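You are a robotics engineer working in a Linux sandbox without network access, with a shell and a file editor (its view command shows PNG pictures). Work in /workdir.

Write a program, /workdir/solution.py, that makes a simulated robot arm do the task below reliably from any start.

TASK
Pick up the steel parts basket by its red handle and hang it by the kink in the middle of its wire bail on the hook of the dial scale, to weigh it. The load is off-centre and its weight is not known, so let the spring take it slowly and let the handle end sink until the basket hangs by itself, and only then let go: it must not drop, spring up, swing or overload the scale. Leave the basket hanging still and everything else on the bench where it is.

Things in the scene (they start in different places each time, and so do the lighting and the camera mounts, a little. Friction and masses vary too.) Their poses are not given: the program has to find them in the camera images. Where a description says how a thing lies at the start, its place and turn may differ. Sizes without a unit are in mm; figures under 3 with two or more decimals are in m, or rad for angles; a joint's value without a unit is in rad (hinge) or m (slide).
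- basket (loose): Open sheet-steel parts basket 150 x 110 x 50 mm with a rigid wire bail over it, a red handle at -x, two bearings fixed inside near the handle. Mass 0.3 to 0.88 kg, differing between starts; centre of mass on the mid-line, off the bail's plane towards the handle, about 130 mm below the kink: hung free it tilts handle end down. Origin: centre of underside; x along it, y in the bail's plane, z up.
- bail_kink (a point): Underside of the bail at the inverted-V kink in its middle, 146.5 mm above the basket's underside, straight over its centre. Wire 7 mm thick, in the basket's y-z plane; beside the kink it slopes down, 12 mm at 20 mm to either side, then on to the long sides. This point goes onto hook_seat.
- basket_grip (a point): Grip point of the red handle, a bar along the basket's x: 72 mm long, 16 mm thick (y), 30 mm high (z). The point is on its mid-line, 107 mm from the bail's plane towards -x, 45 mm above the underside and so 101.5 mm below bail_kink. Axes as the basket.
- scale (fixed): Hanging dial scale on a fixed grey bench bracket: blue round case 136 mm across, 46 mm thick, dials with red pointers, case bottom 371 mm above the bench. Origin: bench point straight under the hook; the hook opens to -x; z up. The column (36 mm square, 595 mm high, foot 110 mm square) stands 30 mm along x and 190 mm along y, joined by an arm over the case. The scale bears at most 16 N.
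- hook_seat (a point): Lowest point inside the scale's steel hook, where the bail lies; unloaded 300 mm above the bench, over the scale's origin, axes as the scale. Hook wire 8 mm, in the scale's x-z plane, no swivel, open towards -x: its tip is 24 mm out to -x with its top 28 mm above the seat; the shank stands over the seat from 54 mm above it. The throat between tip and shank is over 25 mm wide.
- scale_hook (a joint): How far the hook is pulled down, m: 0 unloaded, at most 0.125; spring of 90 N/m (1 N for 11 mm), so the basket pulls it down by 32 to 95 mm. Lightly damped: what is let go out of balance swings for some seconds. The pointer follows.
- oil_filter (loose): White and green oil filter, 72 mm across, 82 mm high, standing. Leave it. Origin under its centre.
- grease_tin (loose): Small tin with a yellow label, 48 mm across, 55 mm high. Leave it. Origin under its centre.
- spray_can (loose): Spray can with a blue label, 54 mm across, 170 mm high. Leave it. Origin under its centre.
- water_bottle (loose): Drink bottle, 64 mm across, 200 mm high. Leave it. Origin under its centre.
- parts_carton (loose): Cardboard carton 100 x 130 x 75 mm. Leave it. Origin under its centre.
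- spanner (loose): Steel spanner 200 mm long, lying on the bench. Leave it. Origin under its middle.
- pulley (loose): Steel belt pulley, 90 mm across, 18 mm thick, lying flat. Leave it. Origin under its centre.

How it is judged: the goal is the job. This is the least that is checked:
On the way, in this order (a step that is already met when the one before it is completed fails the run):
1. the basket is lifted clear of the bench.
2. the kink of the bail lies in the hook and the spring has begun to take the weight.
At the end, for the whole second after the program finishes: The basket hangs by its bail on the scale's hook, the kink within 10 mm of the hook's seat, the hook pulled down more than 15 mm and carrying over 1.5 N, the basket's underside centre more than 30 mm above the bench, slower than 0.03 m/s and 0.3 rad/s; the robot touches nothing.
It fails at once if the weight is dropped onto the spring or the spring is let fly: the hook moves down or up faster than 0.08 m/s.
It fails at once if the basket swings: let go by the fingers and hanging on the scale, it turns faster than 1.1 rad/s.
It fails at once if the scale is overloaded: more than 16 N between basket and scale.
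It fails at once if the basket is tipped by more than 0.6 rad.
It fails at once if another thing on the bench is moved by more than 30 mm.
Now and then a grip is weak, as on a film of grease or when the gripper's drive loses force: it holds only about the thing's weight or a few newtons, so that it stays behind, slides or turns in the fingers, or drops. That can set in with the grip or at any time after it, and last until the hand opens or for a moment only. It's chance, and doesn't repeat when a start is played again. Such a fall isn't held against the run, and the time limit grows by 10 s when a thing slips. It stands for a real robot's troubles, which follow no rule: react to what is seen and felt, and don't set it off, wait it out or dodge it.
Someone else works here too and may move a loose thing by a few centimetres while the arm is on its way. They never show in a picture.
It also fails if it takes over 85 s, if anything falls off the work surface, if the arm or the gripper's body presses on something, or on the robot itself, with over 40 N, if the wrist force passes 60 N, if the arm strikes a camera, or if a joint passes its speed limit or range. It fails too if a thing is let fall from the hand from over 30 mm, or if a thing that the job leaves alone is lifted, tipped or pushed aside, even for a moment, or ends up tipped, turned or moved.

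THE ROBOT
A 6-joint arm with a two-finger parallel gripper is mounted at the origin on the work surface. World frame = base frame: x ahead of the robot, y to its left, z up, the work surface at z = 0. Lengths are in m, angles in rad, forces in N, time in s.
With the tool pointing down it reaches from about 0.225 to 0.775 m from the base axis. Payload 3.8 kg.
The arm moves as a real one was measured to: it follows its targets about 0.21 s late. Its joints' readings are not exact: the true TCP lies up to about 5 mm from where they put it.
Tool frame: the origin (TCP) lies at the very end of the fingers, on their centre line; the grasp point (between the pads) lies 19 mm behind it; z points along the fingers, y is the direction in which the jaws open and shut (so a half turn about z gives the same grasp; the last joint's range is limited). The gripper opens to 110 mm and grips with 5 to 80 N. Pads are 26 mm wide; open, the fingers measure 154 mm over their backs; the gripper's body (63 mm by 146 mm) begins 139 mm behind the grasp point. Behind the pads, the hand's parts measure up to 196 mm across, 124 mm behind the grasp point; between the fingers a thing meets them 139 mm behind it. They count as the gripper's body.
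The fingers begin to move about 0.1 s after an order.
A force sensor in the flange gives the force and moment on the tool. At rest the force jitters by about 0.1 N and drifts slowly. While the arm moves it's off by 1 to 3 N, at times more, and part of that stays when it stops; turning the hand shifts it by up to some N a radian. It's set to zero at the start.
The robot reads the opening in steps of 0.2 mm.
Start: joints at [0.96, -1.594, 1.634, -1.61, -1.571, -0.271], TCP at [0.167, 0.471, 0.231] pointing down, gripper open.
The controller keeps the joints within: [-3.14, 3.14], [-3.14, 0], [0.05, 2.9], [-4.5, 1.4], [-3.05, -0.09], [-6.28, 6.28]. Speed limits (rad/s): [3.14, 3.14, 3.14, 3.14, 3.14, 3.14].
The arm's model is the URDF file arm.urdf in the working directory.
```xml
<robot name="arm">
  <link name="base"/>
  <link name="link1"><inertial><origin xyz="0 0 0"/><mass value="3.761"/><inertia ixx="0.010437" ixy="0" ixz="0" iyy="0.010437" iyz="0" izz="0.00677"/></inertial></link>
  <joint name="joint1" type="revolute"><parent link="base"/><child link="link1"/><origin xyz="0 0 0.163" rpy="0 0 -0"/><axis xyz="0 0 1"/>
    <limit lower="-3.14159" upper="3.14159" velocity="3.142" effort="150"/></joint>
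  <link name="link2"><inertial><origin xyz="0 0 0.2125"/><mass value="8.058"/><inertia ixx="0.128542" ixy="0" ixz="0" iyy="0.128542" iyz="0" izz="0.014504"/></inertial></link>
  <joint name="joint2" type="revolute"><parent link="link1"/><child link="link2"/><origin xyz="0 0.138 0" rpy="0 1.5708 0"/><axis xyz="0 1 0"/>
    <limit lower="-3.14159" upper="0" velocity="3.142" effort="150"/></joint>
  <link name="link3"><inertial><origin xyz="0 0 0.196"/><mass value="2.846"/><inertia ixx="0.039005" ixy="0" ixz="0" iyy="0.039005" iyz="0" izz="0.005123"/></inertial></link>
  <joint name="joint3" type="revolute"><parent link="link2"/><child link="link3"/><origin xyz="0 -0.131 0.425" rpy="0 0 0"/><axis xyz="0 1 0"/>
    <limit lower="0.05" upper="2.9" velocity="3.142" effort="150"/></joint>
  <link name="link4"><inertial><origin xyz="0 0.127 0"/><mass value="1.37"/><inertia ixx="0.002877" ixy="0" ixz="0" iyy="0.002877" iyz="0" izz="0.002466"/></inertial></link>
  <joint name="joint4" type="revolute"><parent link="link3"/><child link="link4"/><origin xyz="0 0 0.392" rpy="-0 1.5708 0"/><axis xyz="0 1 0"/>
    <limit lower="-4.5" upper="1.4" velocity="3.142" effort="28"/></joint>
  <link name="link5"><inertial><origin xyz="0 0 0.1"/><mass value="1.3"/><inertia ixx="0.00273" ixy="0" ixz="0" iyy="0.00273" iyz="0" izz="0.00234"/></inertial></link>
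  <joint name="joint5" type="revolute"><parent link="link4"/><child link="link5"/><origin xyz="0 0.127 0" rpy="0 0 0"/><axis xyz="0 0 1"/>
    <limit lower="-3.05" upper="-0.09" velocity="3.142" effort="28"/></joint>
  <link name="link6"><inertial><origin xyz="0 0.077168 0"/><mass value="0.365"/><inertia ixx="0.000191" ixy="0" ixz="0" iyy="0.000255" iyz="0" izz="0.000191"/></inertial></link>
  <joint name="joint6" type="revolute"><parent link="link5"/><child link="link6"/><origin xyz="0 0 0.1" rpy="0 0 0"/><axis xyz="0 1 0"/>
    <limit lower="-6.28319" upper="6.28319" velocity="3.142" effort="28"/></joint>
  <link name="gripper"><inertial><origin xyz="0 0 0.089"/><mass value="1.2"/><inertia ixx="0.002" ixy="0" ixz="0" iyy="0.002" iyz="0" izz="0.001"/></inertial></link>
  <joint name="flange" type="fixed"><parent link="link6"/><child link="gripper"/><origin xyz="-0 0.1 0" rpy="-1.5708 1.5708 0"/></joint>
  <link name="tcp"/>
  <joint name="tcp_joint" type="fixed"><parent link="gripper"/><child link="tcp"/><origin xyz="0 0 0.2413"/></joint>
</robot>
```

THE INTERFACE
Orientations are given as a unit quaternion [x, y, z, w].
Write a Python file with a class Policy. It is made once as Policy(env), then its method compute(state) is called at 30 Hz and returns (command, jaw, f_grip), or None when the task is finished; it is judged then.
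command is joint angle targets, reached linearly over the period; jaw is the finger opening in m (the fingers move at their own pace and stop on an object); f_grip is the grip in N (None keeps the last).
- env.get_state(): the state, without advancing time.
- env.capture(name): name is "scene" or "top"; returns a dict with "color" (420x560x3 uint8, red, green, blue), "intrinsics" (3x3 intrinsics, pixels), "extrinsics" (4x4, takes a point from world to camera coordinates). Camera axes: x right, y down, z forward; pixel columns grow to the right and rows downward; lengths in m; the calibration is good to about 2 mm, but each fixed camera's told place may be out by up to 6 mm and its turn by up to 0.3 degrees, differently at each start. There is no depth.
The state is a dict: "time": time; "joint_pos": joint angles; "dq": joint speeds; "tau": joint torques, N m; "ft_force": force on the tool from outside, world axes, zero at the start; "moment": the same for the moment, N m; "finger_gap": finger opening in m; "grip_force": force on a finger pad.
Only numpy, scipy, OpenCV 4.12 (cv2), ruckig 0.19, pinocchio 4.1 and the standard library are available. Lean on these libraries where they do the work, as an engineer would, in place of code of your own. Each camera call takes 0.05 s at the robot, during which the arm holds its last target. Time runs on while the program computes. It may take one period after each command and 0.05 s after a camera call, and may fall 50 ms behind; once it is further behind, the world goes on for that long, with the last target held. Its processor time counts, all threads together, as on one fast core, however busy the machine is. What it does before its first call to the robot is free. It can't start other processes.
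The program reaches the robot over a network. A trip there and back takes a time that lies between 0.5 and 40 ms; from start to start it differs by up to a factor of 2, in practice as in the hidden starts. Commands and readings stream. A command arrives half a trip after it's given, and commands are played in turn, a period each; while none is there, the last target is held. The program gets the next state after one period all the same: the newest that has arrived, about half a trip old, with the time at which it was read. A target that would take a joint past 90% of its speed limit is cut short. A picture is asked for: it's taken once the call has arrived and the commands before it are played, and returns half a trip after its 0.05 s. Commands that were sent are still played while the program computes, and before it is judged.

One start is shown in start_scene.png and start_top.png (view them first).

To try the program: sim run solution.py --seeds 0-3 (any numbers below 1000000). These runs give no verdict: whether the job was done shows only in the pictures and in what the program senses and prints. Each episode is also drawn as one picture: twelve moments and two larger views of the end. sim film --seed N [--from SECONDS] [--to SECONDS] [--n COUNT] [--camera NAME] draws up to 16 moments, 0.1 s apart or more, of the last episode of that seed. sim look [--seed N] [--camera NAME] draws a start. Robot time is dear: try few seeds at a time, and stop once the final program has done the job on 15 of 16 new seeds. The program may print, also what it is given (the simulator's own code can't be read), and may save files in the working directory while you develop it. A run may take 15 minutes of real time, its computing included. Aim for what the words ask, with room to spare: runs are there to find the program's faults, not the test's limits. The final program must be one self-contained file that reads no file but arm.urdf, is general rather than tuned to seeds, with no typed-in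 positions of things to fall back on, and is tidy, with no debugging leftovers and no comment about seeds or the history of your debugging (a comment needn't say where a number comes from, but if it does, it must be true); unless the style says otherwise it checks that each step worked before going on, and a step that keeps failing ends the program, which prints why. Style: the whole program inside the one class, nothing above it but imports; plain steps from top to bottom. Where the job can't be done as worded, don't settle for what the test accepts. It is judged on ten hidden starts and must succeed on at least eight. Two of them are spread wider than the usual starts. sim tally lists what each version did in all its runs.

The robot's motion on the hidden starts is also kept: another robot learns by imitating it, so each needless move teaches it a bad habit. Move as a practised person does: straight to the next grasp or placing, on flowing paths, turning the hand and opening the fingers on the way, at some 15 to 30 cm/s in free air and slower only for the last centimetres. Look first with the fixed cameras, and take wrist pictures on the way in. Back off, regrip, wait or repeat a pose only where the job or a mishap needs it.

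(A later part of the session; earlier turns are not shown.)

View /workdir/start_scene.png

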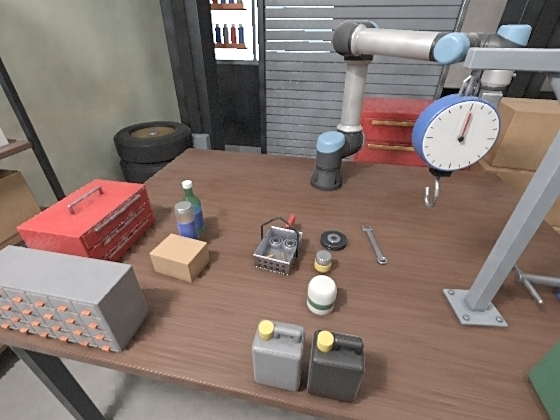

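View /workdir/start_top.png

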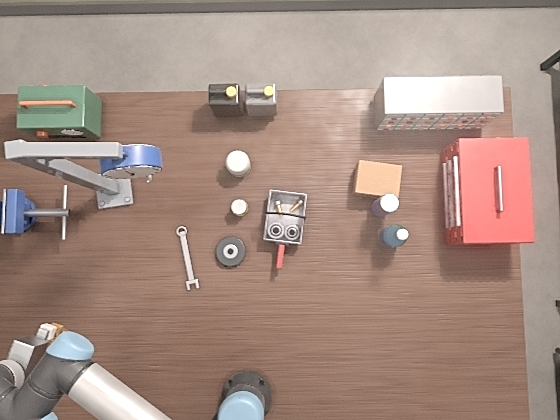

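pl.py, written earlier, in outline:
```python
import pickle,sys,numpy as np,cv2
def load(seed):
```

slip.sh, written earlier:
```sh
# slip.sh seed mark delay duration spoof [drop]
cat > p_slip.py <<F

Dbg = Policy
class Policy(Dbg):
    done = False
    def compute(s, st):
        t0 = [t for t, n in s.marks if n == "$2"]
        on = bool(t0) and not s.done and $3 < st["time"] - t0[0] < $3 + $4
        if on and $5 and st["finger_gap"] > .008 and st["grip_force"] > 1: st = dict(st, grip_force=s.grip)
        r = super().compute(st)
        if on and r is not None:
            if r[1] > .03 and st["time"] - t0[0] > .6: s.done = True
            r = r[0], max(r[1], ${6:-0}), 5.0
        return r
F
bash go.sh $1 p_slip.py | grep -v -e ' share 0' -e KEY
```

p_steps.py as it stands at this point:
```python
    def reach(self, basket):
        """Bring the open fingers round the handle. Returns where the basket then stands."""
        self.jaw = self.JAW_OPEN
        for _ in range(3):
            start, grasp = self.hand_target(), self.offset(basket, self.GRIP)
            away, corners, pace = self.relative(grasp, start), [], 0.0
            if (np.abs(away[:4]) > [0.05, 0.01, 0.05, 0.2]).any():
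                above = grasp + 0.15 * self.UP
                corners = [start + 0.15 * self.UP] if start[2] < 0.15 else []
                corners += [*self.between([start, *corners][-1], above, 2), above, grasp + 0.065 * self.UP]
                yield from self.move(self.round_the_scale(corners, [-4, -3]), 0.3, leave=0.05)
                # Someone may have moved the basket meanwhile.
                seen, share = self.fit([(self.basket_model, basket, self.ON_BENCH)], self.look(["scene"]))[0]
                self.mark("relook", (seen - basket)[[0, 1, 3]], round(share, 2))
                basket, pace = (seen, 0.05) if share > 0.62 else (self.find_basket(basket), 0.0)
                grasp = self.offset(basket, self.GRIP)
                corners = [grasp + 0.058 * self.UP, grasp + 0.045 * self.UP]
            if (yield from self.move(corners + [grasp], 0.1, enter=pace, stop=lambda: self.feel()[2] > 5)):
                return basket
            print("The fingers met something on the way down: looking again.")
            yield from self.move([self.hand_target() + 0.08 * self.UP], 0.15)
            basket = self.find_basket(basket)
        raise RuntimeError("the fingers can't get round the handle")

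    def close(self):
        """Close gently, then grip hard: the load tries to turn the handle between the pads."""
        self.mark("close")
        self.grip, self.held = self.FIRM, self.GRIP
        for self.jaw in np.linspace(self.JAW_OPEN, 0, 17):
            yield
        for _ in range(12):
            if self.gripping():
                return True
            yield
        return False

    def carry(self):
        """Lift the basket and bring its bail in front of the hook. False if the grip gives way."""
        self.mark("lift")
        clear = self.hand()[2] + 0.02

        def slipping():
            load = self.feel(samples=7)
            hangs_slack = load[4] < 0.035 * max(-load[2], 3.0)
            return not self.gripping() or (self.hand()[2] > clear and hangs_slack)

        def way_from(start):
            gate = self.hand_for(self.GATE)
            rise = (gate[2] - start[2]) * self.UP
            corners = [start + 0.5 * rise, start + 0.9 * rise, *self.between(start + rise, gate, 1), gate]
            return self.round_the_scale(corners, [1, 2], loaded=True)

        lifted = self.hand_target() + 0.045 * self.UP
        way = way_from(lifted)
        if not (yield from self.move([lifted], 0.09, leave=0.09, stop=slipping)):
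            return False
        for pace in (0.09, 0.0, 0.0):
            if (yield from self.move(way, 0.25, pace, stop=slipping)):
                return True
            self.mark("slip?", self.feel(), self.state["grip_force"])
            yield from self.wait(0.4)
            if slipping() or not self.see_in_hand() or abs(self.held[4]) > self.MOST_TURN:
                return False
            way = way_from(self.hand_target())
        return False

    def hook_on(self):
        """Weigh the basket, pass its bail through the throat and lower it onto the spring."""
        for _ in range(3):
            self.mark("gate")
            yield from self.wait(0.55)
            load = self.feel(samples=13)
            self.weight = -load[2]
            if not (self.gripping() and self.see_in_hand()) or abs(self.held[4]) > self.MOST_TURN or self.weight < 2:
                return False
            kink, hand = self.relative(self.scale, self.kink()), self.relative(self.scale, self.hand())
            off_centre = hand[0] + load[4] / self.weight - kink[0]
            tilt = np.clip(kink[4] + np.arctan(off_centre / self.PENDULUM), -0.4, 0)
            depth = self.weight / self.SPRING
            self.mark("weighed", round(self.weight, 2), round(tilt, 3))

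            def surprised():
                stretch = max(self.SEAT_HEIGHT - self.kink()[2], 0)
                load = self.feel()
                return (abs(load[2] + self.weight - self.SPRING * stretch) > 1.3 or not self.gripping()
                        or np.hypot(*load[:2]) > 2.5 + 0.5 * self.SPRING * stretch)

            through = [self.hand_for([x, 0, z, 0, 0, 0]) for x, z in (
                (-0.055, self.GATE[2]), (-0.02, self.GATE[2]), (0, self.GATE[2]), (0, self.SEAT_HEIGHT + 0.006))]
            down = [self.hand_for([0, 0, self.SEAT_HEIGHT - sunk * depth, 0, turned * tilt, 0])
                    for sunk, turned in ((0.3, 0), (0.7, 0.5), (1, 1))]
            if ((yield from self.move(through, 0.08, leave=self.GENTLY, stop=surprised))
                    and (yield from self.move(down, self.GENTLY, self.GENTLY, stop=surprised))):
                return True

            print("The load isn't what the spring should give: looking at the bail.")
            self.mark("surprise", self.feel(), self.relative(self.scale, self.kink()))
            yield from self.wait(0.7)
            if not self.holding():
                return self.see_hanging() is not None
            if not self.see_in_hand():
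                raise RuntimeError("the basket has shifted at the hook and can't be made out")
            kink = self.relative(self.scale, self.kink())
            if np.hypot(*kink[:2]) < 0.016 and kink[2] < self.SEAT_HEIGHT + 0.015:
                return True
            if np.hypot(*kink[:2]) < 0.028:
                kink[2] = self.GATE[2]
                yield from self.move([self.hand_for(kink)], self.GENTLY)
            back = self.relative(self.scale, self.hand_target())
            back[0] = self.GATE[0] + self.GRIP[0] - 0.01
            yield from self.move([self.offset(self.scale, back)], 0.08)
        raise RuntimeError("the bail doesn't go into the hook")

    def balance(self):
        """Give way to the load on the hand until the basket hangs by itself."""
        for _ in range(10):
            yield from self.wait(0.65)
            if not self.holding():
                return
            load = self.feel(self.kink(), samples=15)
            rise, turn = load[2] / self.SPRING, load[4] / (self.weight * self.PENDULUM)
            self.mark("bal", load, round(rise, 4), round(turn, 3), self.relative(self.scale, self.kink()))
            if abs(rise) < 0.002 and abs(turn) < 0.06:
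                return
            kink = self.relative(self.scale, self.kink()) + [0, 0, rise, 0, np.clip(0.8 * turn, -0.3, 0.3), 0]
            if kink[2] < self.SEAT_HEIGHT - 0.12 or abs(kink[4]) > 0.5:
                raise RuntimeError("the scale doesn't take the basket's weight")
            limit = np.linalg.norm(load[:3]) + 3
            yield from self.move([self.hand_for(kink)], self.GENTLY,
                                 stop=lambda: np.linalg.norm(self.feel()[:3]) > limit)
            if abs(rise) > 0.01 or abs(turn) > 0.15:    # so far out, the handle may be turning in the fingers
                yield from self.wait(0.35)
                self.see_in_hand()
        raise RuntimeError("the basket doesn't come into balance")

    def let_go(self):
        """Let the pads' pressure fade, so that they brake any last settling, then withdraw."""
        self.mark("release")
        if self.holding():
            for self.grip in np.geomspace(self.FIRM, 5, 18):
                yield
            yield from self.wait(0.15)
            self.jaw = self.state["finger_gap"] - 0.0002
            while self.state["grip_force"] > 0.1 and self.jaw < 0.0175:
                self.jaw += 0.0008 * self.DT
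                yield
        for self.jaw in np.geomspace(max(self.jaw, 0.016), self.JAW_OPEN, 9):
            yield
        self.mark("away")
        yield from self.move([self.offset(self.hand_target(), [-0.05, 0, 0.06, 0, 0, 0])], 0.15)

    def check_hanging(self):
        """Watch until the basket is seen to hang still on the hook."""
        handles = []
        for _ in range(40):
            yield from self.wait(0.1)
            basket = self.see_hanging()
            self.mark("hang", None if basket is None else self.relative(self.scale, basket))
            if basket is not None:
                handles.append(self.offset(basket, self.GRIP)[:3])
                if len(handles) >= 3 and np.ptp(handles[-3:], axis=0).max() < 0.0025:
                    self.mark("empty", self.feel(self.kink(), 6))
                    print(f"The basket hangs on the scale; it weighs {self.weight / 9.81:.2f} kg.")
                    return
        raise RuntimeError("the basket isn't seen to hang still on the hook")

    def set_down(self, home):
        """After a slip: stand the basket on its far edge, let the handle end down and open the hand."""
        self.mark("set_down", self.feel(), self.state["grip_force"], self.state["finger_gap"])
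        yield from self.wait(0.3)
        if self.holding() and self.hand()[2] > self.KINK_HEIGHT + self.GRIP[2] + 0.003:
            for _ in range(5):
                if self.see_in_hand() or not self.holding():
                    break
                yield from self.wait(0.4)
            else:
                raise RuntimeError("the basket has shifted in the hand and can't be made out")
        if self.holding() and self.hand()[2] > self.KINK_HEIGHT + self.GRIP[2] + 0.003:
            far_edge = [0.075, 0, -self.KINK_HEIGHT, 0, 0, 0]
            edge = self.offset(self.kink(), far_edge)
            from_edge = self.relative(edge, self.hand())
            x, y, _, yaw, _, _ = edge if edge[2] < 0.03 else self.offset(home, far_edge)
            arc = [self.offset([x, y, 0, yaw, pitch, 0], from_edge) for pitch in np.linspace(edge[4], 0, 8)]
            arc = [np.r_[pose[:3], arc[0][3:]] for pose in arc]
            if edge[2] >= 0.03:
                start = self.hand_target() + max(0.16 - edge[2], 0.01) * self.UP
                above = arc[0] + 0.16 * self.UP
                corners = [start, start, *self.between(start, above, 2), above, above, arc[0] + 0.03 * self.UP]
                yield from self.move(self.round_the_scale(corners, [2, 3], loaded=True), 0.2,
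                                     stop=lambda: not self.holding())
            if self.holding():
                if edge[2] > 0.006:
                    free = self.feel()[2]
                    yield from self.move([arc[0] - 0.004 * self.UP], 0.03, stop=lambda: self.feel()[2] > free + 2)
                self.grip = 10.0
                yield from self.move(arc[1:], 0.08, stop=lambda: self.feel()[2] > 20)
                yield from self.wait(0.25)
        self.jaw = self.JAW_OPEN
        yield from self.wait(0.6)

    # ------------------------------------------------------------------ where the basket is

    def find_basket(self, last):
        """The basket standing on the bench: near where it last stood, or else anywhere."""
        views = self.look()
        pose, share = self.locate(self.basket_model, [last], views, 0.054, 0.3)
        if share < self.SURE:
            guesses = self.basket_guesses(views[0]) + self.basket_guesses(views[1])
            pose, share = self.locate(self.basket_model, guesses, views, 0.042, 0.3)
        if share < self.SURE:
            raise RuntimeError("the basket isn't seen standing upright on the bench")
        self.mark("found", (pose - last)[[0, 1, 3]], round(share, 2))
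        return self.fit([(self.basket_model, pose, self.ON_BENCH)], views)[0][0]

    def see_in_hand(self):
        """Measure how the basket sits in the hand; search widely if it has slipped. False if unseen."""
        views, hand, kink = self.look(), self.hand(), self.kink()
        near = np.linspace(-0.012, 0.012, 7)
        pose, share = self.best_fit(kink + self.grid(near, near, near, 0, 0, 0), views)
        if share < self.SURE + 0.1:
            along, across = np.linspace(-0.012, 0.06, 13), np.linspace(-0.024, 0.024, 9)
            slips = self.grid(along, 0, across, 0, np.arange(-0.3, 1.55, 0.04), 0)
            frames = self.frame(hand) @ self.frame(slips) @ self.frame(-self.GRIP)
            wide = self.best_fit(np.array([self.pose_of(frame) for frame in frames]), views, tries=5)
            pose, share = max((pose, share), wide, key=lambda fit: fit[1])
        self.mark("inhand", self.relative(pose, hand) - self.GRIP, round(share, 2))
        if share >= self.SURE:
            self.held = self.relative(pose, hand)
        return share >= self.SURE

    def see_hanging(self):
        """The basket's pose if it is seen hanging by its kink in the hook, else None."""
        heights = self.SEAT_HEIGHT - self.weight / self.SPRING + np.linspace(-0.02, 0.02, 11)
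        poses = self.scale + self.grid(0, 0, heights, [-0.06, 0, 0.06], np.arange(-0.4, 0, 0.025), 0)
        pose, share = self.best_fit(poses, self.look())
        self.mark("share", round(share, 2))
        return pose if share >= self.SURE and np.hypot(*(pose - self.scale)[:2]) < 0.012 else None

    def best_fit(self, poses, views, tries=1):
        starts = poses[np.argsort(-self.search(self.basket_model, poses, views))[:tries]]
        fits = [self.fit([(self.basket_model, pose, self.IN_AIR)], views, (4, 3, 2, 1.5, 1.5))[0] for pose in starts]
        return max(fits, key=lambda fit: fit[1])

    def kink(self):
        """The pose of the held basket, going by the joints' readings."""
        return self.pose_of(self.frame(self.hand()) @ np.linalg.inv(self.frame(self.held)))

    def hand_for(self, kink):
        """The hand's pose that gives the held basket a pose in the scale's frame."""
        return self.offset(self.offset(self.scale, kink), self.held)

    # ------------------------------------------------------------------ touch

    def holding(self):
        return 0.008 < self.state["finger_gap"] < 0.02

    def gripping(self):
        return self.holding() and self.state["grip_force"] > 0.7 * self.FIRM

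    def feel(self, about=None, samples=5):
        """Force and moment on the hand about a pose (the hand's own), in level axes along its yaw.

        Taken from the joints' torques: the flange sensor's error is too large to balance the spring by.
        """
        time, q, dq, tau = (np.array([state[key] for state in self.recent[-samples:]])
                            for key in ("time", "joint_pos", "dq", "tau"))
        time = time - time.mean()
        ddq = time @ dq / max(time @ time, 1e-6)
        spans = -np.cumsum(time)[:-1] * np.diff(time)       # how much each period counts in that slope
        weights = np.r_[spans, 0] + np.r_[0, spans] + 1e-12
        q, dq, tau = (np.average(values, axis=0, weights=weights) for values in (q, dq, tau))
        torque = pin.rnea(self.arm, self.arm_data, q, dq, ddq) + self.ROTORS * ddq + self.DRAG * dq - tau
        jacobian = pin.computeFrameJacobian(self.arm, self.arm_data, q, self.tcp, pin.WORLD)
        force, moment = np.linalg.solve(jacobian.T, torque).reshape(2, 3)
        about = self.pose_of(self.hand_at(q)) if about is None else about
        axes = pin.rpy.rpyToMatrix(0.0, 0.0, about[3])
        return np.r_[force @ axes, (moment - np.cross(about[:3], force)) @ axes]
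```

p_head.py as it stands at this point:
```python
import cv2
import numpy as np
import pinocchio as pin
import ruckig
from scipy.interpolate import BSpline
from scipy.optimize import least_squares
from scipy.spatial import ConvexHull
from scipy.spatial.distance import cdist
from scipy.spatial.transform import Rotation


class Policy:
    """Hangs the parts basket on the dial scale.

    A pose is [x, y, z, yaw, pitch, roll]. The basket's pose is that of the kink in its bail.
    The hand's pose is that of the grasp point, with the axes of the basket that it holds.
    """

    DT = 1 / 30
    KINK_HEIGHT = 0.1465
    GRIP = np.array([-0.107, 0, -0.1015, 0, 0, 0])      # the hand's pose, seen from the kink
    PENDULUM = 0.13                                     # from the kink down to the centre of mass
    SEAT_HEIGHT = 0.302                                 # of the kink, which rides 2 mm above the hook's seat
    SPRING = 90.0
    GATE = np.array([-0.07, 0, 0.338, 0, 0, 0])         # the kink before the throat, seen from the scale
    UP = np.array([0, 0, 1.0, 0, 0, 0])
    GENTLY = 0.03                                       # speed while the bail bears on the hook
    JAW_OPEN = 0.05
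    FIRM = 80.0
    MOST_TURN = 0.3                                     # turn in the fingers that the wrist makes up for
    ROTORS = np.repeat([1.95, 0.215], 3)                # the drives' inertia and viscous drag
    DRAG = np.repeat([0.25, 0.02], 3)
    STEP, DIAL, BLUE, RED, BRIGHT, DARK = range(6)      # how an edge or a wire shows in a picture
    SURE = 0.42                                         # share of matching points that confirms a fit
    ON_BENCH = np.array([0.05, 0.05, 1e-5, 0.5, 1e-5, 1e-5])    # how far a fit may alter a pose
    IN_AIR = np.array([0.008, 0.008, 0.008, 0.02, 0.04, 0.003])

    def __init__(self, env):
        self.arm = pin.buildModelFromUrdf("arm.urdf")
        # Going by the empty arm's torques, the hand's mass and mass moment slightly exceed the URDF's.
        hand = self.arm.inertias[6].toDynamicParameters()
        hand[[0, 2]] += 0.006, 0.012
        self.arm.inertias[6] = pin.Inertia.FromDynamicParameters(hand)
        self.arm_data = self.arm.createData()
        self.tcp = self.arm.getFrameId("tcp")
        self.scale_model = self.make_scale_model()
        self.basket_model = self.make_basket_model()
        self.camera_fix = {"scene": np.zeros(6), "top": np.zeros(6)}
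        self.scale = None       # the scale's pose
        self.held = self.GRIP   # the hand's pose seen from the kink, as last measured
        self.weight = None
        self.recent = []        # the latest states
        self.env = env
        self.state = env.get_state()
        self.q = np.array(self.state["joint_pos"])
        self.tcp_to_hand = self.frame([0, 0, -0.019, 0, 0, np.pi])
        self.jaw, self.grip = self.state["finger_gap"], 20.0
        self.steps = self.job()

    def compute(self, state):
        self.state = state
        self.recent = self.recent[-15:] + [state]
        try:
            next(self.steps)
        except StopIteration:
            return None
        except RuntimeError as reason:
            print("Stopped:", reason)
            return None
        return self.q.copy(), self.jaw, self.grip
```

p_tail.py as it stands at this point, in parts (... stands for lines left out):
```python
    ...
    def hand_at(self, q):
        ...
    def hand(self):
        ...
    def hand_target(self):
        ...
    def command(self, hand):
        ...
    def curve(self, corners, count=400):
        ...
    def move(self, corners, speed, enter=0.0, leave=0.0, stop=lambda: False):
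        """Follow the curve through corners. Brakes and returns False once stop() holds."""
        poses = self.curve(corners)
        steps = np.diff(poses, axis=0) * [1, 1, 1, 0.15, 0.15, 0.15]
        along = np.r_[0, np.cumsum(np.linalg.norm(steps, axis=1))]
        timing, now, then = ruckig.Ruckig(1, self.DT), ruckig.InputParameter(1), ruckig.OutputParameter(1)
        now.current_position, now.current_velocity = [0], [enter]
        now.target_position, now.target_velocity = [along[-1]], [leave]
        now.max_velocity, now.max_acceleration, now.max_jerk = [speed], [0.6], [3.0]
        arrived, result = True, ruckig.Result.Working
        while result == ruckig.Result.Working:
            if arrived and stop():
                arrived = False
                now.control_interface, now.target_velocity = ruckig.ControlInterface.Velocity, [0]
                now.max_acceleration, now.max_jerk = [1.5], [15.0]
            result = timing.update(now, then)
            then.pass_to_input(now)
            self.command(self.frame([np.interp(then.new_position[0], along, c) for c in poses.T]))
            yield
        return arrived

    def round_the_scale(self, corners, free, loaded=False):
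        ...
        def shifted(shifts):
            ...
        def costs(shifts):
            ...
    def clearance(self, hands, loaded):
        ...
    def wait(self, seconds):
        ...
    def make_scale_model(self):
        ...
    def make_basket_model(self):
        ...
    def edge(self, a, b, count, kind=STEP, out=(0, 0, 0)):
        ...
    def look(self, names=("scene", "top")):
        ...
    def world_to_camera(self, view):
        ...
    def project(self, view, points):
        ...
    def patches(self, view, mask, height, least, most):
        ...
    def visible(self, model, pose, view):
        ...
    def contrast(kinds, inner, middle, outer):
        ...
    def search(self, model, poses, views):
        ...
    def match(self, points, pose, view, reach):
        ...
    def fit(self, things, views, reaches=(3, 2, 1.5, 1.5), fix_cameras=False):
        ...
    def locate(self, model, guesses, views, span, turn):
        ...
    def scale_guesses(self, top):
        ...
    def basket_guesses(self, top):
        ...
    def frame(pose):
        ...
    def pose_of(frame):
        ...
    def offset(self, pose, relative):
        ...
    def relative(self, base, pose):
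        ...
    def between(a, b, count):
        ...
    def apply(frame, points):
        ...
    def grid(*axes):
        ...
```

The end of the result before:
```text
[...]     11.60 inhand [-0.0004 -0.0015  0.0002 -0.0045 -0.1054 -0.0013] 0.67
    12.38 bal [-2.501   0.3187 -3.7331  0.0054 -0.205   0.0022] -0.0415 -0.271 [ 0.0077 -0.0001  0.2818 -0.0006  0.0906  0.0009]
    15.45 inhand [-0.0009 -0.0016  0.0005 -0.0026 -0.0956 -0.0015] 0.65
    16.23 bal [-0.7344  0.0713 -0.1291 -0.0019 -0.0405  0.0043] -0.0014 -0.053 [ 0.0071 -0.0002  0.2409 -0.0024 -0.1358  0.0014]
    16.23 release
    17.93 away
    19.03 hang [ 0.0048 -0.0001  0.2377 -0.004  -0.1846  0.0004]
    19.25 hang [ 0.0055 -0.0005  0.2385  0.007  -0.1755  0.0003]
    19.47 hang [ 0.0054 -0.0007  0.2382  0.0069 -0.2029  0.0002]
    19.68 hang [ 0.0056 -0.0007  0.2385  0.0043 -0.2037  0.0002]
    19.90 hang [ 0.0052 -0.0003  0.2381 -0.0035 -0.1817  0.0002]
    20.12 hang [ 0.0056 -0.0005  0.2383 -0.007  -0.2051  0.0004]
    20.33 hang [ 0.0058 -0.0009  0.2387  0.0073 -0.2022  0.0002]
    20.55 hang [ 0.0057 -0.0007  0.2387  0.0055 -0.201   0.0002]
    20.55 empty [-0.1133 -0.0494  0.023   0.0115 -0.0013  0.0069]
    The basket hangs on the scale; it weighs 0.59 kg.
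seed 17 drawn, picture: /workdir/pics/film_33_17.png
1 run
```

```bash
cd /workdir; cat > ov.py <<'E'
from pl import *
from dev0 import Policy
D,m,P,sc,fix=load(sys.argv[1]);tt,vs=P[int(sys.argv[2])];j=np.searchsorted(D['time'],tt)
class E:
    def get_state(s):return {k:D[k][j] for k in D}
    def capture(s,n):return [v for v in vs if v['name']==n][0]
p=Policy(E());p.mark=print;p.scale=sc;p.camera_fix=fix;p.tcp_to_hand=p.tcp_to_hand@np.linalg.inv(p.hand_at(D['joint_pos'][20]))@D['hand'][20];p.SURE=.2
p.see_in_hand();k=p.kink();ims=[]
if len(sys.argv)>3:
    for _ in range(3):k,sh=p.fit([(p.basket_model,k,np.array([.02,.02,.02,.3,.1,.3]))],p.look(),(6,5,4,3,2,1.5))[0];print(k,sh)
for v in p.look():
    uv=p.project(v,p.apply(p.frame(k),p.visible(p.basket_model,k,v)[:,:3]));c=uv.mean(0);M=np.array([[6,0,330-6*c[0]],[0,6,330-6*c[1]]]);im=cv2.warpAffine(v['color'],M,(660,660),flags=2).clip(0,255).astype(np.uint8)[...,::-1].copy()
    for u in uv:cv2.circle(im,tuple(map(int,M@[*u,1])),2,(0,255,0),-1)
    ims.append(im)
cv2.imwrite('pics/ov.png',np.hstack(ims))
E
python3 ov.py 14 -1 1;python3 ov.py 14 -1
```

View /workdir/pics/ov.png

```text
inhand [-0.024  0.006  0.021 -0.013 -1.292  0.013] 0.24
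[ 0.517  0.142  0.126 -0.018  1.191 -0.468] 0.6360647619853018
[ 0.517  0.142  0.127 -0.019  1.184 -0.471] 0.6551893025809354
[ 0.517  0.142  0.127 -0.019  1.184 -0.471] 0.6489763558552675
inhand [-0.024  0.006  0.021 -0.013 -1.292  0.013] 0.24
```

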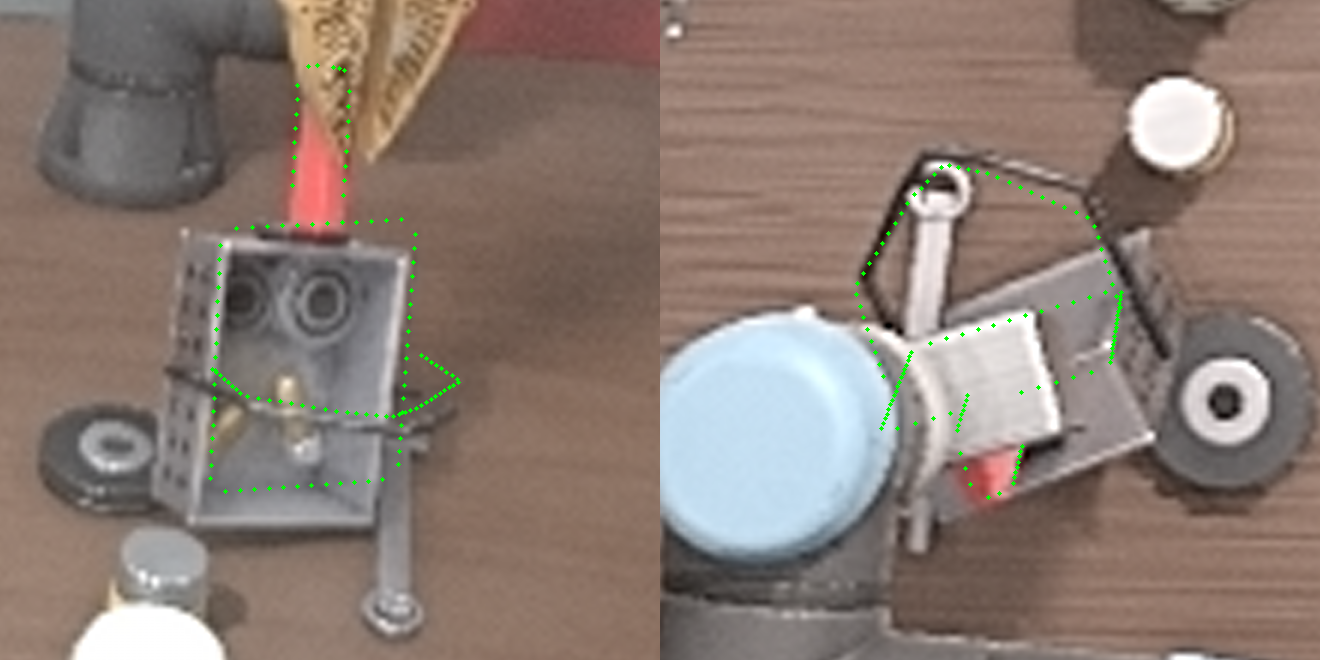

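```bash
cd /workdir; python3 - <<'E'
from pl import *
for s,t in((3,2.8),(2,3.4),(8,3.2),(9,3.5),(13,2.9),(16,3.1)):
    D,m,P,sc,_=load(s);mk={n:x for x,n in m[::-1]};p=lambda t:D['hand'][np.searchsorted(D['time'],t),:3,3];g=p(mk['lift']);print(s,p(t)-g,p(mk['relook'])-g)
E
sed -n '/def balance/,/def let_go/p;/def see_in_hand/,/def kink/p' p_steps.py
```

```text
3 [-0.043  0.1    0.136] [ 0.01  -0.016  0.074]
2 [-0.045  0.037  0.099] [-0.023  0.014  0.078]
8 [-0.026  0.035  0.113] [-0.012 -0.006  0.08 ]
9 [-0.003  0.047  0.108] [0.015 0.017 0.079]
13 [-0.041  0.12   0.154] [0.016 0.03  0.08 ]
16 [-0.085  0.128  0.156] [-0.022  0.008  0.082]
    def balance(self):
        """Give way to the load on the hand until the basket hangs by itself."""
        for _ in range(10):
            yield from self.wait(0.65)
            if not self.holding():
                return
            load = self.feel(self.kink(), samples=15)
            rise, turn = load[2] / self.SPRING, load[4] / (self.weight * self.PENDULUM)
            self.mark("bal", load, round(rise, 4), round(turn, 3), self.relative(self.scale, self.kink()))
            if abs(rise) < 0.002 and abs(turn) < 0.06:
                return
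            kink = self.relative(self.scale, self.kink()) + [0, 0, rise, 0, np.clip(0.8 * turn, -0.3, 0.3), 0]
            if kink[2] < self.SEAT_HEIGHT - 0.12 or abs(kink[4]) > 0.5:
                raise RuntimeError("the scale doesn't take the basket's weight")
            limit = np.linalg.norm(load[:3]) + 3
            yield from self.move([self.hand_for(kink)], self.GENTLY,
                                 stop=lambda: np.linalg.norm(self.feel()[:3]) > limit)
            if abs(rise) > 0.01 or abs(turn) > 0.15:    # so far out, the handle may be turning in the fingers
                yield from self.wait(0.35)
                self.see_in_hand()
        raise RuntimeError("the basket doesn't come into balance")

    def let_go(self):
    def see_in_hand(self):
        """Measure how the basket sits in the hand; search widely if it has slipped. False if unseen."""
        views, hand, kink = self.look(), self.hand(), self.kink()
        near = np.linspace(-0.012, 0.012, 7)
        pose, share = self.best_fit(kink + self.grid(near, near, near, 0, 0, 0), views)
        if share < self.SURE + 0.1:
            along, across = np.linspace(-0.012, 0.06, 13), np.linspace(-0.024, 0.024, 9)
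            slips = self.grid(along, 0, across, 0, np.arange(-0.3, 1.55, 0.04), 0)
            frames = self.frame(hand) @ self.frame(slips) @ self.frame(-self.GRIP)
            wide = self.best_fit(np.array([self.pose_of(frame) for frame in frames]), views, tries=5)
            pose, share = max((pose, share), wide, key=lambda fit: fit[1])
        self.mark("inhand", self.relative(pose, hand) - self.GRIP, round(share, 2))
        if share >= self.SURE:
            self.held = self.relative(pose, hand)
        return share >= self.SURE

    def see_hanging(self):
        """The basket's pose if it is seen hanging by its kink in the hook, else None."""
        heights = self.SEAT_HEIGHT - self.weight / self.SPRING + np.linspace(-0.02, 0.02, 11)
        poses = self.scale + self.grid(0, 0, heights, [-0.06, 0, 0.06], np.arange(-0.4, 0, 0.025), 0)
        pose, share = self.best_fit(poses, self.look())
        self.mark("share", round(share, 2))
        return pose if share >= self.SURE and np.hypot(*(pose - self.scale)[:2]) < 0.012 else None

    def best_fit(self, poses, views, tries=1):
        starts = poses[np.argsort(-self.search(self.basket_model, poses, views))[:tries]]
        fits = [self.fit([(self.basket_model, pose, self.IN_AIR)], views, (4, 3, 2, 1.5, 1.5))[0] for pose in starts]
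        return max(fits, key=lambda fit: fit[1])

    def kink(self):
```

```bash
cd /workdir; python3 - <<'E'
s=open('p_steps.py').read()
def rep(a,b):
    global s
    assert a in s,a
    s=s.replace(a,b)
a=s.index("    def reach(");b=s.index("    def close(")
s=s[:a]+'''    def reach(self, basket):
        """Bring the open fingers round the handle. Returns where the basket then stands."""
        self.jaw = self.JAW_OPEN
        for _ in range(4):
            start, grasp = self.hand_target(), self.offset(basket, self.GRIP)
            corners, pace = [], 0.0
            if (np.abs(self.relative(grasp, start)[:4]) > [0.05, 0.01, 0.05, 0.2]).any():
                above = grasp + 0.15 * self.UP
                corners = [start + 0.15 * self.UP] if start[2] < 0.15 else []
                corners += [*self.between([start, *corners][-1], above, 2), above, grasp + 0.06 * self.UP]
                yield from self.move(self.round_the_scale(corners, [-4, -3]), 0.3, leave=0.05)
                basket = self.track_basket(basket)      # someone may have moved it meanwhile
                grasp = self.offset(basket, self.GRIP)
                corners, pace = [grasp + 0.055 * self.UP, grasp + 0.045 * self.UP], 0.05
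            if (yield from self.move(corners + [grasp], 0.1, pace, stop=lambda: self.feel()[2] > 5)):
                basket = self.track_basket(basket)
                if np.linalg.norm((self.offset(basket, self.GRIP) - grasp)[:3]) < 0.006:
                    return basket
            else:
                print("The fingers met something on the way down: looking again.")
                yield from self.move([self.hand_target() + 0.08 * self.UP], 0.15)
                basket = self.find_basket(basket)
        raise RuntimeError("the fingers can't get round the handle")

'''+s[b:]
rep('''    def find_basket(''','''    def track_basket(self, last):
        """One quick look to see that the basket still stands where it did; a search if not."""
        pose, share = self.fit([(self.basket_model, last, self.ON_BENCH)], self.look(["scene"]))[0]
        self.mark("relook", (pose - last)[[0, 1, 3]], round(share, 2))
        return pose if share > 0.58 and np.linalg.norm((pose - last)[:3]) < 0.004 else self.find_basket(last)

    def find_basket(''')
rep('''            if abs(rise) < 0.002 and abs(turn) < 0.06:
                return
            kink = self.relative(self.scale, self.kink()) + [0, 0, rise, 0, np.clip(0.8 * turn, -0.3, 0.3), 0]
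''','''            kink = self.relative(self.scale, self.kink())
            seated = np.hypot(*kink[:2]) < 0.004
            if seated and abs(rise) < 0.002 and abs(turn) < 0.05:
                return
            kink += [*(np.zeros(2) if seated else -kink[:2]), rise, 0, np.clip(0.9 * turn, -0.3, 0.3), 0]
''')
rep("np.linalg.norm(load[:3]) + 3","np.linalg.norm(load[:3]) + self.weight")
rep("if abs(rise) > 0.01 or abs(turn) > 0.15:    # so far out, the handle may be turning in the fingers","if abs(rise) > 0.01 or abs(turn) > 0.15 or not seated:      # the handle may be slipping")
rep("self.grid(near, near, near, 0, 0, 0), views)","self.grid(near, near, near, 0, 0, 0), views, self.IN_AIR)")
rep("views, tries=5)","views, self.ASKEW, tries=4)")
rep("self.best_fit(poses, self.look())","self.best_fit(poses, self.look(), self.IN_AIR)")
rep('''views, tries=1):
''','''views, leeway, tries=1):
        """Fit the basket from the likeliest few of many poses."""
''')
rep('''        fits = [self.fit([(self.basket_model, pose, self.IN_AIR)], views, (4, 3, 2, 1.5, 1.5))[0] for pose in starts]
''','''        reaches = (4, 3, 2, 1.5, 1.5) if tries == 1 else (6, 5, 4, 4, 3, 2, 1.5, 1.5)
        fits = [self.fit([(self.basket_model, pose, leeway)], views, reaches)[0] for pose in starts]
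''')
rep('''                return self.see_hanging() is not None
''','''                return any(self.see_hanging() is not None for _ in range(8))
''')
a=s.index("    def set_down(");b=s.index("    # ------------------------------------------------------------------ where")
s=s[:a]+'''    def set_down(self, home):
        """After a slip: put the basket back on the bench if it is still in the hand, and open the hand."""
        self.mark("set_down", self.feel(), self.state["grip_force"], self.state["finger_gap"])
        for _ in range(5):
            yield from self.wait(0.3)
            if not self.holding() or self.hand()[2] < self.KINK_HEIGHT + self.GRIP[2] + 0.003:
                break
            if self.see_in_hand():
                yield from self.lay_down(home)
                break
        else:
            raise RuntimeError("the basket has shifted in the hand and can't be made out")
        self.jaw = self.JAW_OPEN
        yield from self.wait(0.6)

    def lay_down(self, home):
        """Stand the drooping basket on its far edge, then let it pivot in the fingers until it is level."""
        far_edge = [0.075, 0, -self.KINK_HEIGHT, 0, 0, 0]
        edge = self.offset(self.kink(), far_edge)
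        axes = self.frame(edge)
        edge[3:] = np.arctan2(-axes[0, 1], axes[1, 1]), np.arctan2(-axes[2, 0], axes[2, 2]), 0
        aloft = edge[2] > 0.03
        x, y, _, yaw, _, _ = self.offset(home, far_edge) if aloft else edge
        hand = self.relative(edge, self.hand())
        arc = np.array([self.offset([x, y, 0, yaw, pitch, 0], hand) for pitch in np.linspace(edge[4], 0, 8)])
        arc[:, 3:] = arc[0, 3:]
        if aloft:
            start, above = self.hand_target() + max(0.16 - edge[2], 0.01) * self.UP, arc[0] + 0.16 * self.UP
            corners = [arc[0] + 0.02 * self.UP]
            if np.hypot(x - edge[0], y - edge[1]) > 0.03:
                corners = [start, start, *self.between(start, above, 2), above, above, *corners]
                corners = self.round_the_scale(corners, [2, 3], loaded=True)
            if not (yield from self.move(corners, 0.2, stop=lambda: not self.holding())):
                return
        if edge[2] > 0.006:
            free = self.feel()[2]
            yield from self.move([arc[0] - 0.004 * self.UP], self.GENTLY, stop=lambda: self.feel()[2] > free + 2)
        self.grip = 10.0
        yield from self.move(arc[1:], 0.08, stop=lambda: self.feel()[2] > 20)
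        yield from self.wait(0.25)

'''+s[b:]
rep("for _ in range(40):","for _ in range(120):")
rep("len(handles) >= 3 and np.ptp(handles[-3:], axis=0).max() < 0.0025","len(handles) >= 4 and np.ptp(handles[-4:], axis=0).max() < 0.002")
open('p_steps.py','w').write(s)
s=open('p_head.py').read()
rep("0.04, 0.003])\n","0.04, 0.003])\n    ASKEW = np.array([0.02, 0.02, 0.02, 0.3, 0.1, 0.3])\n")
open('p_head.py','w').write(s)
E
bash slip.sh 14 lift 2.0 99 0; bash slip.sh 17 weighed 1.9 0.12 0; bash slip.sh 18 weighed 0.7 0.1 0;  bash slip.sh 19 lift 0.75 99 0 0.021
```

```text
seed 14: ran (32.22 s, 0.93 s of it while the program computed)
  peaks (forces smoothed over 0.04 s; joint_speed as a share of its limit): {'wrist_N': 9.42, 'joint_speed': 0.33}
  printed:
    3.30 relook [-0.0001  0.0001  0.0074] 0.76
    4.23 relook [0.0001 0.     0.0008] 0.71
    4.23 close
    4.86 lift
    7.22 slip? [-3.8076  0.5576  1.8496 -0.1664 -0.2253  0.0308] 5.087536207283847
    The grip didn't hold: setting the basket down to take it again.
    7.62 set_down [-1.4254 -2.0425  8.4314 -0.1095  0.0696  0.006 ] 5.2712416255963035 0.013923999999999999
    7.92 inhand [-0.0376 -0.0042  0.0268 -0.3223 -1.1921  0.4672] 0.64
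    13.52 found [-0.1987  0.1431  0.1918] 0.5
    15.62 relook [-0.0004  0.0031  0.0055] 0.38
    15.62 found [0.0004 0.003  0.0014] 0.5
    16.77 relook [-0.0028 -0.     -0.0058] 0.32
    16.77 found [-0.0002 -0.0001 -0.0056] 0.47
    16.77 close
    17.57 lift
    20.13 gate
    20.67 inhand [-0.0011 -0.0013 -0.0035  0.0024  0.0622  0.0024] 0.72
    20.67 weighed 7.14 -0.155
    26.52 bal [ 0.2096 -0.4026 -0.1017 -0.0089 -0.0221  0.0024] -0.0011 -0.024 [ 0.     -0.0001  0.2227 -0.0001 -0.1554 -0.0001]
    26.52 release
    29.05 away
    30.15 hang [-0.0014 -0.0013  0.2225 -0.0299 -0.1993 -0.0026]
    30.37 hang [-0.0015 -0.0016  0.2224 -0.045  -0.1918 -0.0026]
    30.59 hang [-0.0013 -0.0016  0.2223 -0.0468 -0.1881 -0.0023]
    30.81 hang [-0.0014 -0.0015  0.2226 -0.0337 -0.196  -0.0022]
    30.81 empty [-0.0959 -0.0229  0.0101 -0.0029  0.0051  0.0049]
    The basket hangs on the scale; it weighs 0.73 kg.
seed 14 drawn, picture: /workdir/pics/film_34_14.png
1 run
seed 17: ran (22.36 s, 0.18 s of it while the program computed)
  peaks (forces smoothed over 0.04 s; joint_speed as a share of its limit): {'wrist_N': 6.84, 'joint_speed': 0.33}
  printed:
    3.62 relook [ 0.0003 -0.0001 -0.0008] 0.91
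    4.55 relook [-0.0003 -0.     -0.0008] 0.79
    4.55 close
    5.17 lift
    8.41 gate
    8.94 inhand [-0.0017 -0.0015 -0.0012 -0.0055 -0.0086 -0.0008] 0.71
    8.94 weighed 5.8 -0.161
    The load isn't what the spring should give: looking at the bail.
    10.99 surprise [-2.7382 -0.0125 -4.5987  0.0014  0.0033  0.0105] [-0.0005  0.0001  0.2978  0.0001 -0.001  -0.0001]
    11.69 inhand [-0.0005 -0.0016  0.0002 -0.0035 -0.1029 -0.0016] 0.67
    12.47 bal [-3.2732  0.5225 -3.7311  0.0069 -0.2023 -0.0073] -0.0415 -0.268 [ 0.0076 -0.0002  0.2818 -0.0018  0.089   0.0011]
    15.61 inhand [-0.0019 -0.0022  0.0006  0.0047 -0.1022 -0.001 ] 0.64
    16.39 bal [ 3.2019 -0.0091 -0.2326 -0.0015 -0.0246  0.0002] -0.0026 -0.033 [ 0.0015 -0.0002  0.2404 -0.0102 -0.1535  0.0018]
    17.52 bal [ 2.2451  0.1603 -0.0312  0.0022 -0.0019  0.0027] -0.0003 -0.002 [ 0.0016 -0.0003  0.238  -0.0102 -0.1831  0.0018]
    17.52 release
    19.19 away
    20.29 hang [ 0.0011 -0.0002  0.2371 -0.0123 -0.1824  0.0004]
    20.51 hang [ 0.0011 -0.0002  0.2372 -0.0125 -0.1827  0.0004]
    20.73 hang [ 0.001  -0.0002  0.2372 -0.0116 -0.1833  0.0004]
    20.94 hang [ 0.0011 -0.0002  0.2372 -0.0127 -0.1831  0.0004]
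    20.94 empty [-0.1189 -0.0904 -0.0017  0.0161 -0.0079  0.0245]
    The basket hangs on the scale; it weighs 0.59 kg.
seed 17 drawn, picture: /workdir/pics/film_35_17.png
1 run
seed 18: ran (13.03 s, 0.35 s of it while the program computed)
  peaks (forces smoothed over 0.04 s; joint_speed as a share of its limit): {'wrist_N': 43.05, 'joint_speed': 0.37}; upsets: ['basket was moved 35 mm at 3.1 s']
  printed:
    3.52 relook [ 0.0018 -0.0022 -0.0472] 0.09
    3.52 found [0.0307 0.0166 0.0028] 0.76
    4.77 relook [ 0.0004 -0.     -0.0005] 0.77
    4.77 close
    5.39 lift
    8.69 gate
    9.22 inhand [-0.0027 -0.001  -0.0014 -0.0067 -0.0156  0.0005] 0.71
    9.22 weighed 7.71 -0.199
    The load isn't what the spring should give: looking at the bail.
    10.14 surprise [-15.6356   1.4209 -15.6012  -0.2612  -0.3866   0.1017] [-0.0358  0.0002  0.335   0.0013  0.0101 -0.0022]
    10.84 inhand [-0.0011 -0.0007  0.0037 -0.0256 -0.3714  0.0131] 0.72
    11.72 bal [ -0.4751   2.0276 -12.5184   0.0112  -0.5523  -0.0043] -0.1391 -0.551 [ 0.0008  0.0021  0.2873  0.0158  0.3599 -0.0053]
    Stopped: the scale doesn't take the basket's weight
seed 18 drawn, picture: /workdir/pics/film_36_18.png
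1 run
seed 19: ran (24.87 s, 0.12 s of it while the program computed)
  peaks (forces smoothed over 0.04 s; joint_speed as a share of its limit): {'wrist_N': 6.44, 'joint_speed': 0.29}
  printed:
    3.58 relook [-0.     -0.0001  0.0036] 0.84
    4.51 relook [ 0.     -0.      0.0008] 0.84
    4.51 close
    5.13 lift
    6.13 slip? [ 0.3999 -0.1366  0.2109  0.0078  0.1687  0.0027] 0.0
    The grip didn't hold: setting the basket down to take it again.
    6.53 set_down [-0.0856 -0.0248 -0.0055  0.0113 -0.0121  0.0072] 0.0 0.021004
    7.43 found [-0.0139 -0.0019  0.0012] 0.7
    9.08 relook [-0.0001  0.0001 -0.0025] 0.82
    10.01 relook [ 0.0002  0.     -0.0005] 0.81
    10.01 close
    10.64 lift
    14.11 gate
    14.64 inhand [-0.0002 -0.0001  0.     -0.0098 -0.0039  0.0005] 0.77
    14.64 weighed 5.5 -0.173
    19.97 bal [-0.181   0.1344 -0.0676  0.0051 -0.007   0.0058] -0.0008 -0.01 [-0.      0.      0.2409  0.     -0.1728  0.    ]
    19.97 release
    21.70 away
    22.80 hang [-0.0008  0.0007  0.2406  0.0135 -0.1867  0.0001]
    23.02 hang [-0.0007  0.0007  0.2408  0.0119 -0.187   0.0002]
    23.23 hang [-0.0007  0.0006  0.2408  0.0126 -0.1869  0.0003]
    23.46 hang [-0.0007  0.0007  0.2408  0.0121 -0.1868  0.0003]
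    23.46 empty [-0.0137 -0.0554  0.043   0.0003  0.0169  0.006 ]
    The basket hangs on the scale; it weighs 0.56 kg.
seed 19 drawn, picture: /workdir/pics/film_37_19.png
1 run
```

```bash
cd /workdir; python3 - <<'E'
s=open('p_steps.py').read()
def rep(a,b):
    global s
    assert a in s,a
    s=s.replace(a,b)
a=s.index("    def hook_on(");b=s.index("    def balance(")
s=s[:a]+'''    def hook_on(self):
        """Weigh the basket, pass its bail through the throat and lower it onto the spring."""
        def surprised():
            pull = self.SPRING * max(self.SEAT_HEIGHT - self.kink()[2], 0)
            load = self.feel()
            return (abs(load[2] + self.weight - pull) > 1.3 or np.hypot(*load[:2]) > 2 + 0.6 * pull
                    or not self.gripping())

        for _ in range(4):
            self.mark("gate")
            yield from self.wait(0.55)
            load = self.feel(samples=13)
            self.weight = -load[2]
            if self.weight < 2 or not self.well_held():
                return False
            kink, hand = self.relative(self.scale, self.kink()), self.relative(self.scale, self.hand())
            off_centre = hand[0] + load[4] / self.weight - kink[0]
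            tilt = np.clip(kink[4] + np.arcsin(np.clip(off_centre / self.PENDULUM, -1, 1)), -0.4, 0)
            depth = self.weight / self.SPRING
            self.mark("weighed", round(self.weight, 2), round(tilt, 3))

            through = [self.hand_for([0, 0, self.SEAT_HEIGHT + 0.006, 0, 0, 0])]
            if not self.in_hook(kink):
                if np.linalg.norm((kink - self.GATE)[:3]) > 0.016:
                    yield from self.move([self.hand_for(self.GATE)], 0.1)
                through = [self.hand_for([x, 0, self.GATE[2], 0, 0, 0]) for x in (-0.055, -0.02, 0)] + through
            down = [self.hand_for([0, 0, self.SEAT_HEIGHT - sunk * depth, 0, turned * tilt, 0])
                    for sunk, turned in ((0.3, 0), (0.7, 0.5), (1, 1))]
            if ((yield from self.move(through, 0.065, leave=self.GENTLY, stop=surprised))
                    and (yield from self.move(down, self.GENTLY, self.GENTLY, stop=surprised))):
                return True

            print("The load isn't what the spring should give: looking at the bail.")
            self.mark("surprise", self.feel(), self.relative(self.scale, self.kink()))
            yield from self.wait(0.7)
            if not self.holding():
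                return any(self.see_hanging() is not None for _ in range(8))
            relief = self.feel(samples=9)[2] + self.weight
            if not self.see_in_hand():
                return False
            kink = self.relative(self.scale, self.kink())
            if relief > 0.4 and np.hypot(*kink[:2]) < 0.018:
                return True
            if not self.in_hook(kink):      # ease off the hook, then back away from it
                eased = self.relative(self.scale, self.hand()) + max(relief / self.SPRING, -0.004) * self.UP
                back = np.r_[self.GATE[0] + self.GRIP[0] - 0.01, eased[1:]]
                yield from self.move([self.offset(self.scale, pose) for pose in (eased, eased, eased, back)], 0.05)
        raise RuntimeError("the bail doesn't go into the hook")

'''+s[b:]
rep("if slipping() or not self.see_in_hand() or abs(self.held[4]) > self.MOST_TURN:","if slipping() or not self.well_held():")
rep('''    def see_in_hand(''','''    def well_held(self):
        """Is the basket gripped, and turned in the fingers no more than the wrist has room to make up for?"""
        if not (self.gripping() and self.see_in_hand()):
            return False
        wrist = self.offset(self.hand_for(self.GATE), 0.322 * self.UP)
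        return (np.abs(self.held[3:]) < [0.15, 0.5, 0.15]).all() and np.hypot(*wrist[:2]) > 0.21

    def see_in_hand(''')
rep('''    def hand_for(''','''    def in_hook(self, kink):
        """Is a kink, given in the scale's frame, over the seat of the unloaded hook?"""
        return np.hypot(*kink[:2]) < 0.018 and kink[2] > self.SEAT_HEIGHT - 0.007

    def hand_for(''')
open('p_steps.py','w').write(s)
s=open('p_head.py').read()
s=''.join(l for l in s.splitlines(True) if 'MOST_TURN' not in l);s=s.replace("0.302  ","0.3015 ").replace("rides 2 mm above","rides just above")
open('p_head.py','w').write(s)
s=open('p_tail.py').read()
rep('''            if arrived and stop():
''','''            if arrived and stop():
                if speed <= 0.1:        # near things: hold where the arm is, short of its last target
                    self.q = np.array(self.state["joint_pos"])
                    yield
                    return False
''')
rep('''        timing, now''','''        if along[-1] < 0.005:
            enter = leave = 0.0
        timing, now''')
open('p_tail.py','w').write(s)
E
bash slip.sh 18 weighed 0.8 0.1 0; bash slip.sh 20 weighed 2.3 99 1
```

```text
seed 18: ran (26.36 s, 0.53 s of it while the program computed)
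  peaks (forces smoothed over 0.04 s; joint_speed as a share of its limit): {'wrist_N': 15.51, 'joint_speed': 0.37}; upsets: ['basket was moved 35 mm at 3.2 s']
  printed:
    3.56 relook [ 0.0025 -0.0028 -0.0276] 0.12
    3.56 found [0.0307 0.0166 0.0029] 0.75
    4.88 relook [ 0.0005 -0.     -0.001 ] 0.77
    4.88 close
    5.51 lift
    8.81 gate
    9.34 inhand [-0.0027 -0.001  -0.0015 -0.0071 -0.0155  0.0005] 0.72
    9.34 weighed 7.68 -0.204
    The load isn't what the spring should give: looking at the bail.
    10.22 surprise [ 0.6014 -0.1398 -5.4907  0.0116  0.4693 -0.    ] [-0.0409  0.0002  0.3376  0.0007  0.0021 -0.0006]
    10.93 inhand [-0.0002 -0.0011  0.0057  0.0016 -0.2702  0.0008] 0.7
    12.17 gate
    12.70 inhand [-0.     -0.0009  0.0062 -0.0037 -0.267   0.0022] 0.69
    12.70 weighed 7.73 -0.202
    19.98 bal [0.1067 0.4351 0.1161 0.0089 0.0528 0.0203] 0.0013 0.053 [-0.      0.      0.2156  0.0001 -0.202   0.0001]
    21.22 bal [ 0.8513  0.3275 -0.0169  0.0128 -0.003   0.0179] -0.0002 -0.003 [ 0.      0.0001  0.217   0.0001 -0.1549  0.0002]
    21.22 release
    23.22 away
    24.32 hang [-0.0007 -0.0003  0.2165 -0.0215 -0.1814 -0.0007]
    24.53 hang [-0.0008 -0.0003  0.2165 -0.0209 -0.1827 -0.0009]
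    24.74 hang [-0.0007 -0.0003  0.2166 -0.0212 -0.1818 -0.0009]
    24.95 hang [-0.0006 -0.0002  0.2166 -0.0237 -0.1817 -0.0008]
    24.95 empty [-0.0768 -0.049  -0.041   0.0068 -0.0238  0.0032]
    The basket hangs on the scale; it weighs 0.79 kg.
seed 18 drawn, picture: /workdir/pics/film_38_18.png
1 run
seed 20: ran (25.42 s, 0.42 s of it while the program computed)
  peaks (forces smoothed over 0.04 s; joint_speed as a share of its limit): {'wrist_N': 8.36, 'joint_speed': 0.33}; upsets: ['basket was moved 26 mm at 3.1 s']
  printed:
    3.92 relook [0.0002 0.0028 0.0967] 0.08
    3.92 found [-0.0215  0.0157 -0.0027] 0.76
    5.20 relook [-0.0002  0.0001  0.    ] 0.84
    5.20 close
    5.83 lift
    8.93 gate
    9.46 inhand [-0.0055  0.0037 -0.0009  0.0016 -0.0148  0.0003] 0.61
    9.46 weighed 7.31 -0.201
    The load isn't what the spring should give: looking at the bail.
    11.91 surprise [-2.6227  0.1549 -4.9277 -0.0352  0.0349  0.0164] [-0.0004  0.      0.2909  0.0001 -0.0057  0.0001]
    12.61 inhand [-0.0034  0.0036  0.0048  0.0099 -0.1062  0.0002] 0.59
    13.39 bal [-2.732   0.0658 -4.6119 -0.0316 -0.2741  0.0118] -0.0512 -0.288 [ 0.0056 -0.0008  0.2749 -0.0082  0.0881 -0.0006]
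    16.96 inhand [-0.0041  0.004   0.0044  0.0114 -0.1379  0.0011] 0.77
    17.74 bal [ 1.1152 -0.0657  0.0165  0.0098 -0.0701  0.0027] 0.0002 -0.074 [ 0.0043 -0.0005  0.2213 -0.0098 -0.14   -0.0015]
    18.71 inhand [-0.0043  0.0039  0.0048  0.0129 -0.1691  0.0021] 0.78
    19.49 bal [ 1.0144 -0.1348  0.2573  0.0045 -0.028   0.0027] 0.0029 -0.029 [ 0.0039 -0.0001  0.2184 -0.0116 -0.1756 -0.0026]
    20.56 bal [ 0.5364 -0.1208  0.0189 -0.0019  0.0087  0.0029] 0.0002 0.009 [ 0.0039 -0.0001  0.2213 -0.0117 -0.2022 -0.0026]
    20.56 release
    22.26 away
    23.36 hang [ 0.0033 -0.0005  0.2207 -0.006  -0.203  -0.0014]
    23.57 hang [ 0.0034 -0.0005  0.2207 -0.006  -0.2027 -0.0015]
    23.79 hang [ 0.0034 -0.0005  0.2207 -0.0055 -0.2031 -0.0015]
    24.01 hang [ 0.0034 -0.0005  0.2207 -0.0055 -0.2025 -0.0015]
    24.01 empty [-0.1289 -0.0641  0.0523  0.0017  0.0087  0.0154]
    The basket hangs on the scale; it weighs 0.75 kg.
seed 20 drawn, picture: /workdir/pics/film_39_20.png
1 run
```

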